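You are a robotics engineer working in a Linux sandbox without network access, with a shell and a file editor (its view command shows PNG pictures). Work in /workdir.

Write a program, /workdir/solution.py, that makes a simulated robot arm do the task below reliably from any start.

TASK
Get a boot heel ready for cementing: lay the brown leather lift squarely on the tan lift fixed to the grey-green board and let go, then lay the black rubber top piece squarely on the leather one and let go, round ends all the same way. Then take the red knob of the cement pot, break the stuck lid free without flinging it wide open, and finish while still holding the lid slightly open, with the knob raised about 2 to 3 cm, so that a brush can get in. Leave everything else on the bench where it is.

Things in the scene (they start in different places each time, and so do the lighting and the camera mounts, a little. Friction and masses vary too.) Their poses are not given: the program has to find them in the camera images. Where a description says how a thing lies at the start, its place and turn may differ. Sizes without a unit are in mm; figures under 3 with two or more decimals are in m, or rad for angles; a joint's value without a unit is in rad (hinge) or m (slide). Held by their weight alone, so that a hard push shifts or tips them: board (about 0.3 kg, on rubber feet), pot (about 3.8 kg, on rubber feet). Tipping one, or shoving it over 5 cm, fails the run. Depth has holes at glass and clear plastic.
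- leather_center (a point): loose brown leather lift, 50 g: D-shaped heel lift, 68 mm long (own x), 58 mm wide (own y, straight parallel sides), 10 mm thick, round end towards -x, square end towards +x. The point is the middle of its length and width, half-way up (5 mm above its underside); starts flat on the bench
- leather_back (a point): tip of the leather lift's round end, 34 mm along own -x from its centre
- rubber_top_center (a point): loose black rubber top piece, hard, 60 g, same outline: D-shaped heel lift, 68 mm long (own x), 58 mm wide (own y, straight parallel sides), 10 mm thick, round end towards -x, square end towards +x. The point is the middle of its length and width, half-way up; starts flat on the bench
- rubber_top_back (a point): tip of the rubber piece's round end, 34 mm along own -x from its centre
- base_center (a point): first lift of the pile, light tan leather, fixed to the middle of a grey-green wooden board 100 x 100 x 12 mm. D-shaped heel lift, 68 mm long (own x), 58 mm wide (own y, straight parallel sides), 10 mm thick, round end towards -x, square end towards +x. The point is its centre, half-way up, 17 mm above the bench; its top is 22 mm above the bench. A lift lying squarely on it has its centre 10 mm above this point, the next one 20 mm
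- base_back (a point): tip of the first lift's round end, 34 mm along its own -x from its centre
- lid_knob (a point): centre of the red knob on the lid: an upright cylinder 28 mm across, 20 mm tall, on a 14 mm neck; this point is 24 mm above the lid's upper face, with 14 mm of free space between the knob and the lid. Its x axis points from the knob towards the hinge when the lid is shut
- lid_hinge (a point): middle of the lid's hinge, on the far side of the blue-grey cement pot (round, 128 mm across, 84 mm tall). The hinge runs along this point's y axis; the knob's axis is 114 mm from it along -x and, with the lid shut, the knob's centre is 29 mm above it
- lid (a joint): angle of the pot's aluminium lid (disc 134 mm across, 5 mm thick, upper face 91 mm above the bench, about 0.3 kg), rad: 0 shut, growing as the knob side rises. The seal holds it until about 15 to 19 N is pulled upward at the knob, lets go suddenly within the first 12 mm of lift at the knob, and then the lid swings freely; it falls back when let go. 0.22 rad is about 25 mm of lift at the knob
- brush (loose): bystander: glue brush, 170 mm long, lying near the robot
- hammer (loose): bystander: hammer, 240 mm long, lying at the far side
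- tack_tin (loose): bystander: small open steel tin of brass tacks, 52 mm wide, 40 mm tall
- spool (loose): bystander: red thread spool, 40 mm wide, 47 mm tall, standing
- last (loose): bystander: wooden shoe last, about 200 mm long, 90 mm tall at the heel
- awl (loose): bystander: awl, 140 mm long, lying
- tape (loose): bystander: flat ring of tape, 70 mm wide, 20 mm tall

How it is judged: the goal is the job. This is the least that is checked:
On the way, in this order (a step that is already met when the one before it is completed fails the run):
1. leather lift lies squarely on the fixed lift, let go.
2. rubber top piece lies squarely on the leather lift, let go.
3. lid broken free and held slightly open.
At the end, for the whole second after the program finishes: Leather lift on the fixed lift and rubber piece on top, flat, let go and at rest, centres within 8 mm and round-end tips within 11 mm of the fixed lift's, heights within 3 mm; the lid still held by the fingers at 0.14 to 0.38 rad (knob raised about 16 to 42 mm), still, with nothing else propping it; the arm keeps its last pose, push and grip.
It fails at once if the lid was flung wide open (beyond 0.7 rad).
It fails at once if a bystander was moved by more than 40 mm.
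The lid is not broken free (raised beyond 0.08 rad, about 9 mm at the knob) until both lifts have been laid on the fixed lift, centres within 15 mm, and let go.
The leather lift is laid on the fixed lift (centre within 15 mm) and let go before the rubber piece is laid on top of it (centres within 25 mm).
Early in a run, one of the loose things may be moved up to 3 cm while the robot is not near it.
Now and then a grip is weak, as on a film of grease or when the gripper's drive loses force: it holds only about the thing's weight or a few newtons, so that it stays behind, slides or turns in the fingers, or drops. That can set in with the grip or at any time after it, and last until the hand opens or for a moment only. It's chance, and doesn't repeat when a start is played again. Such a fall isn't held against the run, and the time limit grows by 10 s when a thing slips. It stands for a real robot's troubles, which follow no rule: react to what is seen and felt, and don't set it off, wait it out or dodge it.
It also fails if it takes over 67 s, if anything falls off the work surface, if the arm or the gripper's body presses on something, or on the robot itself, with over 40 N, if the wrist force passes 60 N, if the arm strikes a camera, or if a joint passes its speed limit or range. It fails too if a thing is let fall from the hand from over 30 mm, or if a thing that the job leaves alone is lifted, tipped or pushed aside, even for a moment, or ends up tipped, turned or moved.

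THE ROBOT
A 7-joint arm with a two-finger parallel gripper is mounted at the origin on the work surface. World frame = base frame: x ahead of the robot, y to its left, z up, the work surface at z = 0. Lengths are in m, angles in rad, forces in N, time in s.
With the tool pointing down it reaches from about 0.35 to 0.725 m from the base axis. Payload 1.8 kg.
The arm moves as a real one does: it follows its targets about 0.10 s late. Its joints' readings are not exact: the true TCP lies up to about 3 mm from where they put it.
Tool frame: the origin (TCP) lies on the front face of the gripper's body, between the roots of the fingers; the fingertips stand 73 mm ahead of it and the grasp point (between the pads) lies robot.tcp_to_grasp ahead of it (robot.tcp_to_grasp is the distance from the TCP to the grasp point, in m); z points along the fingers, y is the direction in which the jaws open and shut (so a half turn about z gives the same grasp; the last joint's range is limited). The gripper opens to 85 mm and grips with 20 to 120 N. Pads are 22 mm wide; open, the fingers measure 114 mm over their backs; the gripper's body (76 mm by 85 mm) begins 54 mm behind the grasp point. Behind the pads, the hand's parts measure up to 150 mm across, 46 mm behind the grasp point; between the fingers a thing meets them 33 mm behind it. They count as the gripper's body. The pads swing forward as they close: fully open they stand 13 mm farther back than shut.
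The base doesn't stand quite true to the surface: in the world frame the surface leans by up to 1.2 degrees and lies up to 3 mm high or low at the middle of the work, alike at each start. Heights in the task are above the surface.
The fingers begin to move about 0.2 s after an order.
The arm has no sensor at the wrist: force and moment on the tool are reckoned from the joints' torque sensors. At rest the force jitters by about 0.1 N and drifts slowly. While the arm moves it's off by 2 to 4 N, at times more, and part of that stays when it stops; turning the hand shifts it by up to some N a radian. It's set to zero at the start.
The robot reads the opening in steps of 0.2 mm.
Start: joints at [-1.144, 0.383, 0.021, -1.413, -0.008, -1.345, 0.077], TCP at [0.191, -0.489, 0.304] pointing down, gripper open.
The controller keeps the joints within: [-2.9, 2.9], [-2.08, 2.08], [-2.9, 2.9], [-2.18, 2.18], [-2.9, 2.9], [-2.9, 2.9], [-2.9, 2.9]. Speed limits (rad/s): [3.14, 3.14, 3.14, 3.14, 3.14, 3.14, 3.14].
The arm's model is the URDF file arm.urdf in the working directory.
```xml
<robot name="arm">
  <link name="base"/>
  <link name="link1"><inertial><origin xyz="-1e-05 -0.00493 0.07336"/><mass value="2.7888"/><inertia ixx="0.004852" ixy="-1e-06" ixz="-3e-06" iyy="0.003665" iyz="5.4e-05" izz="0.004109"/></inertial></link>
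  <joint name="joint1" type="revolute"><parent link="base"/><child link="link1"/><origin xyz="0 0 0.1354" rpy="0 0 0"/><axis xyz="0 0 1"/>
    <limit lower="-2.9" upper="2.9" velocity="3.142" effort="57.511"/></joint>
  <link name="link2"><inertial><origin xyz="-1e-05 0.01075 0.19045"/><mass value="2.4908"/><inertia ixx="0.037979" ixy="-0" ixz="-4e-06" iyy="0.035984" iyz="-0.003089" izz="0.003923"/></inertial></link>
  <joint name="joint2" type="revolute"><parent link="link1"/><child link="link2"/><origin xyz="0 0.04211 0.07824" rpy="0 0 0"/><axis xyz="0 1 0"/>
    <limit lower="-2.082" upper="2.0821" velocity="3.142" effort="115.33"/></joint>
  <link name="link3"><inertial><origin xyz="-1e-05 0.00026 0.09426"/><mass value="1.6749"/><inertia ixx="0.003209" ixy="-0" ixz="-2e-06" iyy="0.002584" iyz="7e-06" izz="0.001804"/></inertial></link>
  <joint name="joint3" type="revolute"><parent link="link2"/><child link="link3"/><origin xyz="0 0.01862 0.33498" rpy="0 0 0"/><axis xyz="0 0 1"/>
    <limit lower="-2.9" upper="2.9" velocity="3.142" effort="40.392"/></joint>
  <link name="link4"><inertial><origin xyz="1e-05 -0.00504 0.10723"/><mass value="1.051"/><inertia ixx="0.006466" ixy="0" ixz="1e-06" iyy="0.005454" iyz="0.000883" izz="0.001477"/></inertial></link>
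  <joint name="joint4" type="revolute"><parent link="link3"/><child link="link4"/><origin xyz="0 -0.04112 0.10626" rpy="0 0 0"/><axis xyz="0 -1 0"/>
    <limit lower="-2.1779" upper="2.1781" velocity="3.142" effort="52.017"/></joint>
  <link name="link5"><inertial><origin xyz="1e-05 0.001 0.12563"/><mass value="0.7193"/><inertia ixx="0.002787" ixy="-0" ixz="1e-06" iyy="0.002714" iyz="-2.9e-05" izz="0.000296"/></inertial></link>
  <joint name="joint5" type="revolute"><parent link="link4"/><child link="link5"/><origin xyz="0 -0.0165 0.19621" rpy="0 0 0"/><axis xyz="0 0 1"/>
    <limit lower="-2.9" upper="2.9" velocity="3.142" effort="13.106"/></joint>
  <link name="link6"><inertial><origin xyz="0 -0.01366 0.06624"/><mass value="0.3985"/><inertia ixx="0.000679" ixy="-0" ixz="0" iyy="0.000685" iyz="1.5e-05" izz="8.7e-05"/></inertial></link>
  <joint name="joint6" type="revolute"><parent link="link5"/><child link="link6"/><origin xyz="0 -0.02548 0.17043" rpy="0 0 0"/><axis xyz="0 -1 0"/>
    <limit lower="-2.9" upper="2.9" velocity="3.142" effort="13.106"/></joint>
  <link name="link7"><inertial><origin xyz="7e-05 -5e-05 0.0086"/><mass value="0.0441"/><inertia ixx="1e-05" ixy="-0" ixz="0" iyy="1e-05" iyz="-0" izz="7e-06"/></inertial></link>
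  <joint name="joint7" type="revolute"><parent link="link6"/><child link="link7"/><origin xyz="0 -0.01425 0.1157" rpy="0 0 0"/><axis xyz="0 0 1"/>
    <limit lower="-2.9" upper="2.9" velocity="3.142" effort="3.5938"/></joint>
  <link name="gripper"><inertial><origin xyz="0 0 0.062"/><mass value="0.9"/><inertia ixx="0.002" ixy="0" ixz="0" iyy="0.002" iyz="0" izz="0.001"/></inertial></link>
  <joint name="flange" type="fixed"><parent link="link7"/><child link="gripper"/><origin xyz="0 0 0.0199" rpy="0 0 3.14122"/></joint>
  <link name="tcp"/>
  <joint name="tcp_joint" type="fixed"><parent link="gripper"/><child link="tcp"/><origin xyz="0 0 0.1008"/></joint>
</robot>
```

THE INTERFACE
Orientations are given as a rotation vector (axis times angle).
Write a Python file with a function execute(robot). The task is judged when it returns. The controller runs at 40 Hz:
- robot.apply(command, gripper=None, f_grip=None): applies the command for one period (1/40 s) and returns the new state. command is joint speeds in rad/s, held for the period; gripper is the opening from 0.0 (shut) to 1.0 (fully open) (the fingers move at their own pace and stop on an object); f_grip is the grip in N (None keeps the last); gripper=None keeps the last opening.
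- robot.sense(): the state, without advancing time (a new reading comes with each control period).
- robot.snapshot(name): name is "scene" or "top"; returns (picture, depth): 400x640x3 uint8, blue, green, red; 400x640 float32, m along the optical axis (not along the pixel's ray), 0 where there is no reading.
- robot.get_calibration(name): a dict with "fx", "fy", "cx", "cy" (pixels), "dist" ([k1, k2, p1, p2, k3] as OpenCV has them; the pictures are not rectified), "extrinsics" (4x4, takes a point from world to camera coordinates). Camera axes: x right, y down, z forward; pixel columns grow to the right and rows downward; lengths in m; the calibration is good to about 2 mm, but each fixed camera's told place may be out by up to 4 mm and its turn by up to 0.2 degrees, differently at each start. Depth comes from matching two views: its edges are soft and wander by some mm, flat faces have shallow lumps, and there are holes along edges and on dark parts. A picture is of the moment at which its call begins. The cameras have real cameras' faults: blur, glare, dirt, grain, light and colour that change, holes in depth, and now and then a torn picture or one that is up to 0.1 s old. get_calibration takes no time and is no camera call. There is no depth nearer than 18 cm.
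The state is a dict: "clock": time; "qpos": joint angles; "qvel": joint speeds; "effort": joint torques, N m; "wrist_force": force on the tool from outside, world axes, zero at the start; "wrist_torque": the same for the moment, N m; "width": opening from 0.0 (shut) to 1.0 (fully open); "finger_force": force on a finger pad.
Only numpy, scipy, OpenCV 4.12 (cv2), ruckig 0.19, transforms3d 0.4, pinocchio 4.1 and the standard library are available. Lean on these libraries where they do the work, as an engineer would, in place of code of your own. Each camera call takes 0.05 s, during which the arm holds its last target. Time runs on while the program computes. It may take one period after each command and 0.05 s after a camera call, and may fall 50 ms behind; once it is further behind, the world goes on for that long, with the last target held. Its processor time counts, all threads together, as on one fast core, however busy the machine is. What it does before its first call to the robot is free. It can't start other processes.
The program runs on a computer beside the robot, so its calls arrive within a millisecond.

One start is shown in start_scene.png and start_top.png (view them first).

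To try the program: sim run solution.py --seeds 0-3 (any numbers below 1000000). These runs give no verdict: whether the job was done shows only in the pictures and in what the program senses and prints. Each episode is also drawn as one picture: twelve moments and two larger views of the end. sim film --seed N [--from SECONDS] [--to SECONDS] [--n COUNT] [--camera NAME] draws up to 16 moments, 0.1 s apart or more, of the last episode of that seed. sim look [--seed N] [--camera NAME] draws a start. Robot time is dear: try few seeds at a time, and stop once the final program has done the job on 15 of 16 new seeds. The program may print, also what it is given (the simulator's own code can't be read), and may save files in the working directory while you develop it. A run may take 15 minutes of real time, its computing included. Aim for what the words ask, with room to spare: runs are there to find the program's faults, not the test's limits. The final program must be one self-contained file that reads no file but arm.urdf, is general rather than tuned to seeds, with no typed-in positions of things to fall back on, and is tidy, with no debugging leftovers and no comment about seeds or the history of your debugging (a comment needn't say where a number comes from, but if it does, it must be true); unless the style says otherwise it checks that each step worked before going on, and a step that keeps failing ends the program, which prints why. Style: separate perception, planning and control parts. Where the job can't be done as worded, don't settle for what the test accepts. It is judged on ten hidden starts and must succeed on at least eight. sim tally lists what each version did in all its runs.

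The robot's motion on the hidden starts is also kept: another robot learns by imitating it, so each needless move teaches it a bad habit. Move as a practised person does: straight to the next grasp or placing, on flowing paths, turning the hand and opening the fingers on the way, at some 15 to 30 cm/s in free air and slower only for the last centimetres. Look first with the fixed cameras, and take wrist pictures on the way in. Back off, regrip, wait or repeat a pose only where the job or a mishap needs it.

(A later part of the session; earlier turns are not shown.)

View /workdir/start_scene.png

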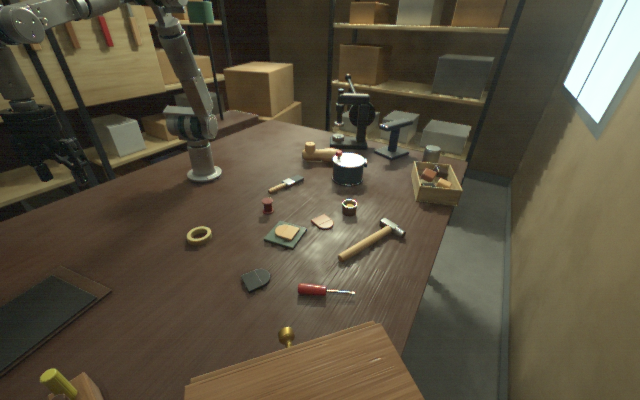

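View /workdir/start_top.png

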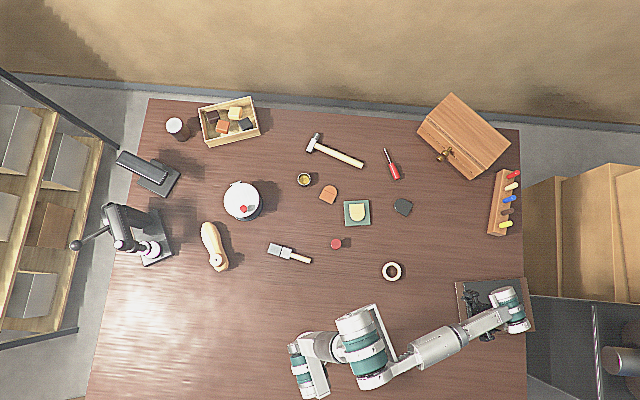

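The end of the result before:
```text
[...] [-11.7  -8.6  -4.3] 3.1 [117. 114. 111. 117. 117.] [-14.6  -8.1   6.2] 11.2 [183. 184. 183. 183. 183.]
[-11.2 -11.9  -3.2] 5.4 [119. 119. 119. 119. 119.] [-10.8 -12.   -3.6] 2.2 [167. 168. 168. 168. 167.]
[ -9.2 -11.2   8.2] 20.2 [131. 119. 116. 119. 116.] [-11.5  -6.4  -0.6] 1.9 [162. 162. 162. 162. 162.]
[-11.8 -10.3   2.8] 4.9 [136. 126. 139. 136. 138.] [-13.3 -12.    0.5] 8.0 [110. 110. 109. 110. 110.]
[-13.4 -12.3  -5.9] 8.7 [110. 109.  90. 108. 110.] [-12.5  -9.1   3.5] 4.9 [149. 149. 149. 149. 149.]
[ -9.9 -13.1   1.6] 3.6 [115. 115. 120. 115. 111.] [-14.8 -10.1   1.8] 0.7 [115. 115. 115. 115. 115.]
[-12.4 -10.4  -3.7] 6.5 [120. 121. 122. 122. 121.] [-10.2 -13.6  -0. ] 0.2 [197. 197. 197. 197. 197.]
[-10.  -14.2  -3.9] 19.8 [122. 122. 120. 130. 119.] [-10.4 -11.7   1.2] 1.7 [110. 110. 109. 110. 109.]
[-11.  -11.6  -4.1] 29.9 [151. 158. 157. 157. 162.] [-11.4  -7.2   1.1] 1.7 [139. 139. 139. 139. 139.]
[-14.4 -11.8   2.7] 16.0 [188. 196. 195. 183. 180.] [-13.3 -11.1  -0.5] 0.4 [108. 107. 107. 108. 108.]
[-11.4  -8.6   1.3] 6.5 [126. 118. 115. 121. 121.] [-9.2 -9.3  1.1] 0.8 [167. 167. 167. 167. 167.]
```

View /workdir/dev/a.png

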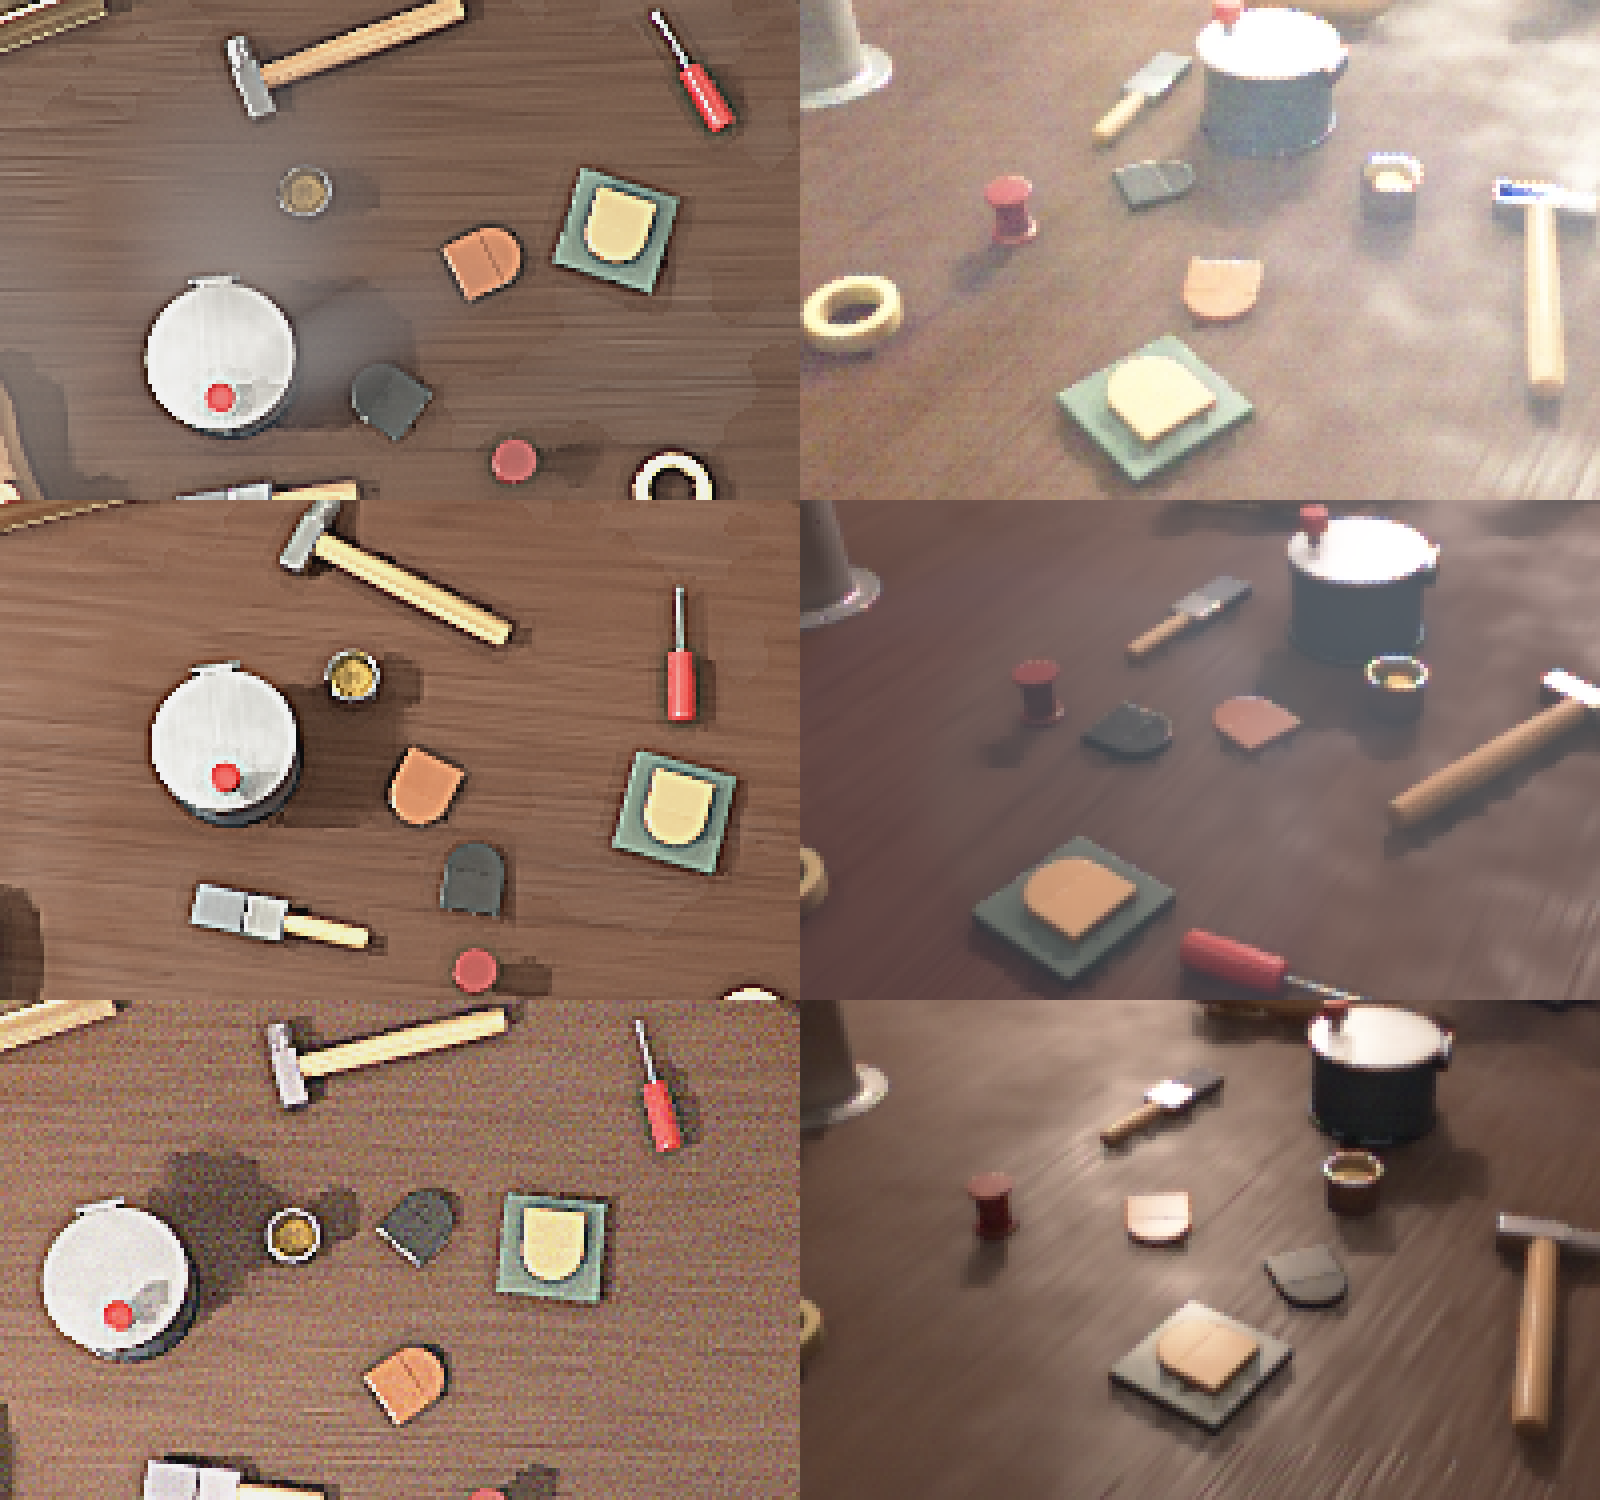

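```bash
cd /workdir; cat > dev/perc.py <<'E'
import math
from dataclasses import dataclass

import cv2
import numpy as np
from scipy.spatial.transform import Rotation

cv2.setNumThreads(1)

LIFT_LENGTH, LIFT_WIDTH, LIFT_THICK = 0.068, 0.058, 0.010
BOARD_SIDE, BOARD_THICK = 0.100, 0.012
BASE_TOP = BOARD_THICK + LIFT_THICK
POT_RADIUS, LID_RADIUS, LID_THICK, LID_TOP = 0.064, 0.067, 0.005, 0.091
KNOB_RADIUS, KNOB_TALL, KNOB_HEIGHT, NECK_RADIUS = 0.014, 0.020, 0.115, 0.007
KNOB_TO_HINGE, KNOB_OVER_HINGE = 0.114, 0.029
REACH = (0.33, 0.76)


class JobError(Exception):
    pass


def wrap(angle):
    return (angle + np.pi) % (2 * np.pi) - np.pi


def heading(yaw):
    return np.array([math.cos(yaw), math.sin(yaw)])


def lift_outline(x, y):
    """Signed distance to the D-shaped outline."""
    arc_x = LIFT_WIDTH / 2 - LIFT_LENGTH / 2
    return np.maximum(np.hypot(np.minimum(x - arc_x, 0), y) - LIFT_WIDTH / 2, x - LIFT_LENGTH / 2)


def box_outline(length, width):
    return lambda x, y: np.maximum(np.abs(x) - length / 2, np.abs(y) - width / 2)


def disc_outline(radius):
    return lambda x, y: np.hypot(x, y) - radius


@dataclass
class Prism:
    """An upright solid; without a pose of its own it stands at the pose being fitted."""
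    outline: object
    bottom: float
    top: float
    pose: object = None


def lift_model(bottom, pose=None):
    return [Prism(lift_outline, bottom, bottom + LIFT_THICK, pose)]


def base_model(pose=None):
    return [Prism(box_outline(BOARD_SIDE, BOARD_SIDE), 0, BOARD_THICK, pose)] + lift_model(BOARD_THICK, pose)


def pot_model(pose=None):
    return [Prism(disc_outline(POT_RADIUS), 0, LID_TOP - LID_THICK, pose),
            Prism(disc_outline(LID_RADIUS), LID_TOP - LID_THICK, LID_TOP, pose)]


def knob_model(pose=None):
    return [Prism(disc_outline(KNOB_RADIUS), KNOB_HEIGHT - KNOB_TALL / 2, KNOB_HEIGHT + KNOB_TALL / 2, pose)]


@dataclass
class Picture:
    colour: np.ndarray
    depth: np.ndarray


def merge(frames):
    colours = np.array([f[0] for f in frames], np.float32)
    depths = np.array([f[1] for f in frames])
    colour = colours.sum(0)
    if len(frames) >= 3:
        colour = (colour - colours.max(0) - colours.min(0)) / (len(frames) - 2)
    else:
        colour /= len(frames)
    return Picture(colour, depths.sum(0) / np.maximum((depths > 0).sum(0), 1).astype(np.float32))


class Camera:
    def __init__(self, name, calibration):
        self.name = name
        c = calibration
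        self.matrix = np.array([[c["fx"], 0, c["cx"]], [0, c["fy"], c["cy"]], [0, 0, 1]])
        self.distortion = np.asarray(c["dist"], float)
        extrinsics = np.asarray(c["extrinsics"], float)
        self.rotation = extrinsics[:3, :3].T
        self.position = -self.rotation @ extrinsics[:3, 3]
        u, v = np.meshgrid(np.arange(-3.5, 648, 8), np.arange(-3.5, 408, 8))
        u, v = np.meshgrid(np.arange(82) * 8 - 4.5, np.arange(52) * 8 - 4.5)
        coarse = cv2.undistortPoints(np.dstack([u, v]).reshape(-1, 1, 2), self.matrix, self.distortion)
        rays = cv2.resize(coarse.reshape(52, 82, 2), None, fx=8, fy=8)[8:-8, 8:-8]
        self.rays = np.dstack([rays, np.ones((400, 640))]).astype(np.float32)

    def directions(self, window=np.s_[:, :]):
        return self.rays[window] @ self.rotation.T.astype(np.float32)

    def points(self, picture, window=np.s_[:, :]):
        depth = picture.depth[window]
        return (self.directions(window) * depth[..., None] + self.position.astype(np.float32))[depth > 0]

    def project(self, points):
        local = (np.reshape(points, (-1, 3)) - self.position) @ self.rotation
        return cv2.projectPoints(local, np.zeros(3), np.zeros(3), self.matrix, self.distortion)[0][:, 0]

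    def window(self, centre, radius):
        corners = [np.add(centre, (radius * math.cos(a), radius * math.sin(a), 0)) for a in np.arange(12) * np.pi / 6]
        pixels = self.project(corners)
        (u0, v0), (u1, v1) = np.maximum(pixels.min(0) - 2, 0).astype(int), (pixels.max(0) + 4).astype(int)
        return np.s_[v0:v1, u0:u1]

    def bench_plane(self, picture):
        """Slopes and height (a, b, c) of the bench z = a x + b y + c, from depth."""
        p = self.points(picture, np.s_[::2, ::2])
        p = p[(np.hypot(p[:, 0], p[:, 1]) < 0.8) & (p[:, 0] > 0.15) & (np.abs(p[:, 2]) < 0.035)]
        design = np.c_[p[:, :2], np.ones(len(p))]
        near = np.ones(len(p), bool)
        for band in (0.010, 0.006, 0.005, 0.005, 0.005):
            plane = np.linalg.solve(design[near].T @ design[near], design[near].T @ p[near, 2])
            near = np.abs(design @ plane - p[:, 2]) < band
        return plane


def plane_frame(plane):
    """Rotation and origin of a frame lying in the plane, under the middle of the work."""
    normal = np.array([-plane[0], -plane[1], 1.0])
    return Rotation.align_vectors([normal], [[0, 0, 1]])[0].as_matrix(), np.array([0, 0, plane[2]])


@dataclass
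class Fit:
    pose: np.ndarray
    covariance: np.ndarray
    match: float
    colours: np.ndarray


class Patch:
    """The part of a picture around a point, to which solid models are fitted."""
    BLUR = 0.9

    def __init__(self, camera, picture, centre, radius):
        window = camera.window(centre, radius)
        direction = camera.directions(window)
        self.slope = np.moveaxis(direction[..., :2] / direction[..., 2:], -1, 0)
        self.foot = (camera.position[:2, None, None] - self.slope * camera.position[2]).astype(np.float32)
        x, y = self.at_height(centre[2]) - np.float32(centre[:2])[:, None, None]
        self.ramp = float(max(np.hypot(np.diff(x, axis=k), np.diff(y, axis=k)).mean() for k in (0, 1)))
        self.used = np.hypot(x, y) < radius
        self.image = cv2.GaussianBlur(picture.colour[window], (0, 0), 0.6)
        self.shading = [np.ones_like(x), x / radius, y / radius]
        view = self.slope.mean((1, 2))
        self.lean = float(np.linalg.norm(view))
        self.across = (x * view[1] - y * view[0]) / (self.lean * radius)

    def at_height(self, z):
        return self.foot + np.float32(z) * self.slope

    def distance(self, prism, pose, z):
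        x, y = self.at_height(z)
        x, y = x - float(pose[0]), y - float(pose[1])
        c, s = math.cos(pose[2]), math.sin(pose[2])
        return prism.outline(c * x + s * y, c * y - s * x)

    def cover(self, prism, pose):
        """Share of each pixel taken by the prism's top face, and by the whole prism."""
        count = 2 + int((prism.top - prism.bottom) * self.lean / 0.006)
        distances = [self.distance(prism, pose, z) for z in np.linspace(prism.top, prism.bottom, min(count, 10))]
        return [np.clip(0.5 - d / self.ramp, 0, 1) for d in (distances[0], np.min(distances, 0))]

    def ignore(self, prisms, margin):
        for prism in prisms:
            self.used &= self.cover(Prism(lambda x, y: prism.outline(x, y) - margin, prism.bottom, prism.top), prism.pose)[1] < 0.5

    def layers(self, model, pose, cache):
        """One blurred mask per face; later prisms hide earlier ones."""
        masks = list(self.shading)
        for index, prism in enumerate(model):
            if prism.pose is None:
                top, whole = self.cover(prism, pose)
            else:
                if index not in cache:
                    cache[index] = self.cover(prism, prism.pose)
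                top, whole = cache[index]
            masks = [m * (1 - whole) for m in masks] + [top, whole - top, (whole - top) * self.across]
        return cv2.GaussianBlur(np.dstack(masks), (5, 5), self.BLUR)[self.used].astype(float)

    def paint(self, layers, pixels, weight):
        weighted = layers * weight[:, None]
        inverse = np.linalg.inv(weighted.T @ layers + 1e-3 * np.eye(layers.shape[1]))
        return inverse @ (weighted.T @ pixels), inverse @ weighted.T

    def misfit(self, model, pose, cache):
        pixels = self.image[self.used].astype(float)
        layers = self.layers(model, pose, cache)
        residual = pixels - layers @ self.paint(layers, pixels, np.ones(len(pixels)))[0]
        return np.linalg.slogdet(residual.T @ residual / len(pixels) + 0.5 * np.eye(3))[1]

    def fit(self, model, starts, rounds=8, turn=True):
        pixels = self.image[self.used].astype(float)
        cache = {}
        pose = np.array(min(starts, key=lambda p: self.misfit(model, p, cache)) if len(starts) > 1 else starts[0], float)
        probes = np.diag([5e-4, 5e-4, 0.015])[:3 if turn else 2]
        weight = np.ones(len(pixels))
        for _ in range(rounds):
            layers = self.layers(model, pose, cache)
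            colours, solver = self.paint(layers, pixels, weight)
            residual = pixels - layers @ colours
            noise = (residual.T * weight) @ residual / weight.sum() + 0.5 * np.eye(3)
            whiten = np.linalg.cholesky(np.linalg.inv(noise))
            residual = residual @ whiten
            slopes = [(self.layers(model, pose + p, cache) - layers) @ colours @ whiten for p in probes]
            slopes = np.array([s - layers @ (solver @ s) for s in slopes])
            hessian = np.einsum("inc,jnc->ij", slopes * weight[:, None], slopes) + 1e-3 * np.eye(len(probes))
            step = np.linalg.solve(hessian, np.einsum("inc,nc->i", slopes * weight[:, None], residual))
            pose += step / max(1, np.abs(step).max() / 8) @ probes
            weight = 1 / (1 + (residual ** 2).sum(1) / 12)
            if np.abs(step).max() < 0.15:
                break
        match = self.misfit([p for p in model if p.pose is not None], pose, {}) - self.misfit(model, pose, cache)
        self.debug = (layers @ colours)
        return Fit(pose, probes.T @ np.linalg.inv(hessian) @ probes, match, colours[3::3])


class Map:
    """Bird's-eye grids over the bench."""
    CELL = 0.004
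    X, Y = np.meshgrid(np.arange(0.0, 0.86, CELL), np.arange(-0.66, 0.66, CELL), indexing="ij")

    @classmethod
    def colour(cls, camera, picture, z):
        corners = np.float32([[60, 90], [60, 240], [190, 90], [190, 240]])
        points = [[cls.X[int(i), int(j)], cls.Y[int(i), int(j)], z] for i, j in corners]
        warp = cv2.getPerspectiveTransform(corners[:, ::-1].copy(), np.float32(camera.project(points)))
        return cv2.warpPerspective(picture.colour, warp, cls.X.shape[::-1], flags=cv2.INTER_LINEAR | cv2.WARP_INVERSE_MAP)

    @classmethod
    def heights(cls, camera, picture, ceiling=0.2):
        """Sum of heights and number of depth points per cell."""
        p = camera.points(picture)
        i = np.rint((p[:, 0] - cls.X[0, 0]) / cls.CELL).astype(int)
        j = np.rint((p[:, 1] - cls.Y[0, 0]) / cls.CELL).astype(int)
        keep = (i >= 0) & (i < cls.X.shape[0]) & (j >= 0) & (j < cls.X.shape[1]) & (p[:, 2] > -0.02) & (p[:, 2] < ceiling)
        cell = i[keep] * cls.X.shape[1] + j[keep]
        return [np.bincount(cell, w, cls.X.size).reshape(cls.X.shape).astype(np.float32) for w in (p[keep, 2], None)]

    @classmethod
    def mean(cls, grid, outer, inner=-1.0):
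        n = int(outer / cls.CELL)
        radius = np.hypot(*np.mgrid[-n:n + 1, -n:n + 1]) * cls.CELL
        kernel = ((radius <= outer) & (radius > inner)).astype(np.float32)
        return cv2.filter2D(grid, -1, kernel / kernel.sum())

    @classmethod
    def peaks(cls, score, count):
        reach = np.hypot(cls.X, cls.Y)
        score = np.where((reach > REACH[0]) & (reach < REACH[1]) & (cls.X > 0.15), score, 0)
        found = []
        while len(found) < count and score.max() > 0:
            k = score.argmax()
            found.append(np.array([cls.X.flat[k], cls.Y.flat[k], score.flat[k]]))
            score[np.hypot(cls.X - found[-1][0], cls.Y - found[-1][1]) < 0.05] = 0
        return found


def bell(value, middle, spread):
    return np.exp(-0.5 * ((value - middle) / spread) ** 2)


def candidates(cameras, pictures):
    grids = {n: Map.heights(cameras[n], pictures[n]) for n in cameras}
    total = grids["top"][0] + 4 * grids["scene"][0]
    count = grids["top"][1] + 4 * grids["scene"][1]
    height = lambda *r: Map.mean(total, *r) / np.maximum(Map.mean(count, *r), 1e-3)
    middle, rim = height(0.022), height(0.048, 0.040)
    blue, green, red = cv2.split(Map.colour(cameras["top"], pictures["top"], LIFT_THICK))
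    contrast = lambda g: Map.mean(g, 0.026) - Map.mean(g, 0.056, 0.044)
    loose = bell(middle, 0.009, 0.004) * bell(np.maximum(rim, 0.002), 0.002, 0.005)
    greenness = green - red
    return {
        "leather": loose * contrast(red - blue),
        "rubber": loose * contrast(greenness) * (contrast(green) < 25) ,
        "base": bell(middle, 0.021, 0.006) * bell(rim, 0.012, 0.005) * (Map.mean(greenness, 0.048, 0.038) - Map.mean(greenness, 0.09, 0.075)),
        "pot": bell(height(0.05), LID_TOP, 0.015) * (height(0.055) - height(0.095, 0.08)),
    }
E
cat > dev/t1.py <<'E'
import sys,time; sys.path.insert(0,'dev')
from perc import *
import pickle,glob
np.set_printoptions(precision=1,suppress=True,linewidth=200)
fs=sorted(glob.glob('data/s*.pkl'));rows=[];DD=[]
def show(p):
    a=p.image.copy();b=np.zeros_like(a);b[p.used]=p.debug
    o=np.zeros((66,132,3));h,w=min(66,a.shape[0]),min(66,a.shape[1]);o[:h,:w]=a[:h,:w];o[:h,66:66+w]=b[:h,:w]
    return o
for f in fs:
    d=pickle.load(open(f,'rb'));t=time.process_time()
    cams={n:Camera(n,d['cal'][n]) for n in('top','scene')};pics={n:merge(d[n]) for n in cams}
    for n,c in cams.items():
        R,o=plane_frame(c.bench_plane(pics[n]));c.rotation=R.T@c.rotation;c.position=R.T@(c.position-o)
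    t1=time.process_time();sc=candidates(cams,pics);t2=time.process_time();row=[];D=[]
    print(f,round(t1-t,3),round(t2-t1,3))
    for k,s in sc.items():
        pk=Map.peaks(s,3);xy=pk[0][:2];t=time.process_time()
        model,z,r={'leather':(lift_model(0),.01,.058),'rubber':(lift_model(0),.01,.058),'base':(base_model(),.012,.08),'pot':(pot_model(),.091,.085)}[k]
        starts=[(*xy,a) for a in np.arange(24)*np.pi/12] if k!='pot' else [(*xy,0)]
        F=[]
        for n in cams:
            p=Patch(cams[n],pics[n],(*xy,z),r);F.append(p.fit(model,starts,turn=k!='pot',rounds=12));row.append(show(p))
            starts=[(*F[0].pose[:2],s[2]) for s in starts]
        u=np.array([1000,1000,57.3]);df=F[1].pose-F[0].pose;df[2]=wrap(df[2]);D.append(df*u)
        print('  %-8s'%k,np.array([q[2] for q in pk])/pk[0][2],F[0].pose*u,'off',(F[0].pose[:2]-xy)*1000,'scene-top',df*u,'match %.2f %.2f'%(F[0].match,F[1].match),np.sqrt(np.diag(F[0].covariance))*u,np.sqrt(np.diag(F[1].covariance))*u,round(time.process_time()-t,3))
    rows.append(np.hstack(row));DD.append(D)
DD=np.array(DD);print(DD.mean(0),DD.std(0),(DD-DD[:,2:3]).std(0))
cv2.imwrite('dev/a.png',cv2.resize(np.vstack(rows).clip(0,255).astype(np.uint8),None,fx=1.8,fy=1.8,interpolation=cv2.INTER_NEAREST))
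E
python3 dev/t1.py
```

View /workdir/dev/a.png

```text
data/s00_944.pkl 0.071 0.067
  leather  [1.  0.7 0.4] [ 569.  -123.8  191.1] off [-3.  -3.8] scene-top [  2.4 -11.9 169.5] match 2.14 5.44 [0.2 0.2 0.5] [0.1 0.1 0.2] 0.024
  rubber   [1.  0.6 0.4] [518.7  85.7 110.9] off [2.7 1.7] scene-top [  6.   -6.3 177.9] match 2.41 4.36 [0.2 0.3 0.5] [0.2 0.2 0.4] 0.021
  base     [1.  0.2 0.1] [692.6  -3.4  18.5] off [-3.4  0.6] scene-top [  7.7 -10.4  -0.5] match 4.00 6.60 [0.1 0.1 0.2] [0.1 0.1 0.1] 0.034
  pot      [1.  0.9 0.4] [533.6 296.5   0. ] off [-6.4 -3.5] scene-top [1.4 1.3 0. ] match 3.14 2.53 [0.1 0.1 0. ] [0.3 0.5 0. ] 0.03
data/s01_943.pkl 0.046 0.065
  leather  [1.  0.2 0.2] [565.5 -90.  115.7] off [-2.5  6. ] scene-top [-2.6 -4.4 -2.1] match 2.88 3.14 [0.2 0.2 0.4] [0.1 0.1 0.5] 0.024
  rubber   [1.  0.7 0.7] [424.9   5.8 329.5] off [0.9 1.8] scene-top [  3.7   1.1 -94.7] match 1.74 2.53 [0.2 0.2 0.7] [0.3 0.3 0.7] 0.02
  base     [1.  0.2 0.1] [ 592.8 -219.5  340.3] off [-3.2  0.5] scene-top [ -3.2  -2.2 -89.8] match 5.43 3.44 [0.1 0.1 0.2] [0.1 0.1 0.1] 0.04
  pot      [1.  0.9 0.2] [461.8 160.    0. ] off [ 1.8 -4. ] scene-top [-3.5  1.4  0. ] match 3.04 2.16 [0.1 0.1 0. ] [0.2 0.2 0. ] 0.019
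data/s02_2038.pkl 0.034 0.067
  leather  [1.  0.3 0.2] [ 521.  -297.1  223.7] off [-3.  -1.1] scene-top [-3.4  4.7  0.8] match 2.88 4.58 [0.2 0.2 0.6] [0.1 0.1 0.3] 0.023
  rubber   [1.  0.5 0.4] [476.4  77.2 117.7] off [0.4 1.2] scene-top [-2.1  3.6  0.4] match 3.13 4.74 [0.2 0.2 0.5] [0.2 0.2 0.6] 0.024
  base     [1.  0.2 0.1] [669.6 -45.    3.5] off [-6.4 -1. ] scene-top [-2.   3.9 -0. ] match 4.57 4.23 [0.1 0.1 0.2] [0.1 0.1 0.1] 0.036
  pot      [1.  0.9 0.9] [501.4 375.8   0. ] off [ 1.4 -8.2] scene-top [3.6 6.5 0. ] match 2.87 2.17 [0.1 0.1 0. ] [0.5 0.8 0. ] 0.023
data/s03_2037.pkl 0.025 0.065
  leather  [1.  0.3 0.2] [ 564.  -161.9  190.6] off [-4.  -1.9] scene-top [-3.  -0.5 -7.6] match 1.76 3.12 [0.3 0.3 0.8] [0.2 0.1 0.5] 0.023
  rubber   [1.  0.6 0.5] [ 356.6 -246.7  154.8] off [-3.4  1.3] scene-top [-3.7  0.3 -0.7] match 1.76 3.10 [0.3 0.3 0.9] [0.2 0.2 0.5] 0.023
  base     [1.  0.2 0.2] [491.  -28.2 343.4] off [-1.   3.8] scene-top [-2.7  0.7 88.9] match 3.78 4.58 [0.1 0.1 0.3] [0.1 0.1 0.2] 0.033
  pot      [1.  0.9 0.2] [483.1 210.9   0. ] off [ 7.1 -9.1] scene-top [4.2 6.6 0. ] match 2.20 2.17 [0.1 0.1 0. ] [0.4 0.5 0. ] 0.022
data/s04_2040.pkl 0.028 0.067
  leather  [1.  0.6 0.3] [526.9 -13.4 236.6] off [-5.1 -1.4] scene-top [ 3.4 -3.1  2.1] match 2.30 4.53 [0.2 0.2 0.4] [0.1 0.1 0.4] 0.022
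  rubber   [1.  0.5 0.5] [ 636.8 -136.    90. ] off [0.8 4. ] scene-top [ 3.9 -1.9  2.4] match 3.65 3.92 [0.1 0.2 0.4] [0.1 0.1 0.4] 0.018
  base     [1.  0.2 0.1] [ 489.1 -277.8  351.3] off [-2.9  2.2] scene-top [ 2.8 -2.7  0.7] match 5.00 5.78 [0.1 0.1 0.2] [0.1 0.1 0.1] 0.04
  pot      [1.  0.9 0.3] [542.3 251.7   0. ] off [-5.7 -0.3] scene-top [6.9 6.1 0. ] match 3.48 2.05 [0.1 0.1 0. ] [0.3 0.3 0. ] 0.03
data/s05_2039.pkl 0.027 0.067
  leather  [1.  0.4 0.4] [ 577.1 -137.   287.3] off [-2.9 -5. ] scene-top [ 3.4 -0.3 -0.1] match 2.47 4.61 [0.2 0.2 0.5] [0.1 0.1 0.2] 0.017
  rubber   [1.  0.7 0.5] [ 447.7 -134.    63.6] off [3.7 2. ] scene-top [  3.7   2.  155.2] match 2.01 4.42 [0.3 0.2 0.8] [0.1 0.1 0.4] 0.022
  base     [1.  0.2 0.1] [463.4  68.8 342.5] off [-4.6 -3.2] scene-top [1.3 0.1 1.5] match 5.81 5.90 [0.1 0.1 0.2] [0.1 0.1 0.2] 0.029
  pot      [1.  0.9 0.7] [494.5 336.    0. ] off [ 2.5 -4. ] scene-top [ 6.4 -0.3  0. ] match 3.21 1.95 [0.1 0.1 0. ] [0.3 0.4 0. ] 0.016
data/s06_4179.pkl 0.029 0.067
  leather  [1.  0.5 0.3] [534.1  -8.5 339.6] off [-5.9 -0.5] scene-top [3.1 1.1 0.1] match 2.76 4.04 [0.1 0.1 0.4] [0.1 0.1 0.3] 0.017
  rubber   [1.  0.5 0.4] [455.  -65.1 176.3] off [-1.  -1.1] scene-top [ 1.6 -1.2 -6.8] match 3.04 3.42 [0.2 0.2 0.5] [0.2 0.2 0.6] 0.02
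  base     [1.  0.2 0.1] [ 535.3 -255.2  348.8] off [-4.7  0.8] scene-top [1.3 0.6 0.1] match 5.36 6.98 [0.1 0.1 0.2] [0.  0.  0.1] 0.031
  pot      [1.  0.8 0.2] [548.4 180.9   0. ] off [-3.6 -7.1] scene-top [7.6 3.4 0. ] match 2.92 2.36 [0.1 0.1 0. ] [0.2 0.3 0. ] 0.026
data/s07_4183.pkl 0.036 0.066
  leather  [1.  0.5 0.2] [ 373.4 -265.8  188.2] off [-2.6  2.2] scene-top [ 3.4  0.5 93.2] match 2.80 2.87 [0.2 0.2 0.7] [0.2 0.1 0.5] 0.025
  rubber   [1.  0.5 0.5] [ 619.9 -132.4  344.6] off [-4.1  3.6] scene-top [ 5.2 -0.9 -3. ] match 3.28 4.43 [0.2 0.2 0.5] [0.1 0.1 0.2] 0.021
  base     [1.  0.2 0.2] [500.5  10.2  11.4] off [-3.5  2.2] scene-top [ 7.4 -4.3  0.5] match 4.34 4.93 [0.1 0.1 0.2] [0.1 0.1 0.2] 0.038
  pot      [1.  0.8 0.5] [457.5 197.1   0. ] off [-6.5 -2.9] scene-top [2.1 2.5 0. ] match 2.90 2.45 [0.1 0.1 0. ] [0.2 0.2 0. ] 0.024
data/s08_4177.pkl 0.032 0.067
  leather  [1.  0.3 0.2] [451.5 -15.5 223. ] off [ 3.5 -3.5] scene-top [  3.7  -4.2 -93.2] match 1.75 3.84 [0.2 0.2 0.5] [0.1 0.1 0.6] 0.021
  rubber   [1.  0.5 0.5] [612.2 -29.6 137.9] off [ 4.2 -1.6] scene-top [-1.8  3.   2.7] match 2.50 2.74 [0.2 0.2 0.4] [0.2 0.2 0.9] 0.018
  base     [1.  0.2 0.1] [ 588.3 -158.5   -4.9] off [-3.7 -2.5] scene-top [0.  2.1 0.8] match 3.71 3.89 [0.2 0.1 0.2] [0.1 0.1 0.2] 0.043
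  pot      [1.  0.8 0.2] [533.6 258.9   0. ] off [-2.4 -9.1] scene-top [ 1.5 -3.1  0. ] match 2.20 2.01 [0.1 0.1 0. ] [0.3 0.3 0. ] 0.025
data/s08_4186.pkl 0.038 0.066
  leather  [1.  0.6 0.5] [ 529.2 -152.9  198.1] off [ 1.2 -4.9] scene-top [-4.8 -0.1 16.5] match 1.41 2.02 [0.3 0.4 0.3] [0.2 0.2 0.8] 0.024
  rubber   [1.  0.5 0.5] [564.6  -8.8  16.3] off [ 4.6 -4.8] scene-top [ -3.2   4.9 166.6] match 1.91 3.18 [0.2 0.2 0.9] [0.2 0.2 0.5] 0.023
  base     [1.  0.2 0.1] [ 461.8 -297.1   11.1] off [ 5.8 -1.1] scene-top [-7.9  3.   0.7] match 2.72 6.16 [0.2 0.2 0.2] [0.1 0.  0.1] 0.041
  pot      [1.  0.9 0.2] [507.4 243.5   0. ] off [ 3.4 -8.5] scene-top [ 0.2 -0.4  0. ] match 2.47 1.14 [0.1 0.1 0. ] [0.2 0.2 0. ] 0.029
data/s10_6320.pkl 0.032 0.069
  leather  [1.  0.4 0.1] [ 448.8 -298.8    0.9] off [0.8 1.2] scene-top [   8.2   -2.  -145.9] match 1.77 5.41 [0.3 0.3 0.7] [0.1 0.1 0.2] 0.023
  rubber   [1.  0.4 0.4] [ 591.1 -124.8   83.8] off [-0.9  3.2] scene-top [ 3.7 -1.6  1.6] match 2.81 4.46 [0.2 0.2 0.7] [0.1 0.1 0.4] 0.017
  base     [1.  0.2 0.1] [499.5 -22.8 340.5] off [-4.5  1.2] scene-top [ 4.1 -2.6  0.8] match 3.39 6.33 [0.1 0.1 0.2] [0.1 0.1 0.2] 0.035
  pot      [1.  0.9 0.4] [475.2 168.5   0. ] off [-4.8 -3.5] scene-top [-0.   1.4  0. ] match 2.39 0.94 [0.1 0.1 0. ] [0.3 0.3 0. ] 0.019
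data/s11_6317.pkl 0.028 0.07
  leather  [1.  0.5 0.2] [620.  -60.7  47.2] off [0.  3.3] scene-top [ 2.9 -0.   2.4] match 3.15 3.73 [0.3 0.2 0.7] [0.1 0.1 0.4] 0.021
  rubber   [1.  0.6 0.6] [476.1  43.8 302.1] off [-3.9  3.8] scene-top [0.4 3.  0.1] match 3.16 4.03 [0.2 0.2 0.5] [0.2 0.2 0.4] 0.02
  base     [1.  0.2 0.1] [ 480.6 -175.2  345.4] off [-3.4  0.8] scene-top [3.5 2.  0.2] match 5.00 6.67 [0.1 0.1 0.2] [0.1 0.1 0.1] 0.034
  pot      [1.  0.9 0.9] [584.3 218.3   0. ] off [-3.7 -5.7] scene-top [3.2 6.3 0. ] match 2.93 2.72 [0.2 0.2 0. ] [0.2 0.3 0. ] 0.026
[[ 1.4 -1.7  3. ]
 [ 1.4  0.5 33.5]
 [ 1.  -0.8  0.3]
 [ 2.8  2.6  0. ]] [[ 3.7  3.9 75.1]
 [ 3.3  3.  81.2]
 [ 4.4  3.8 36.5]
 [ 3.1  3.1  0. ]] [[ 2.8  2.5 84.2]
 [ 2.8  1.7 80.6]
 [ 0.   0.   0. ]
 [ 4.8  4.6 36.5]]
```

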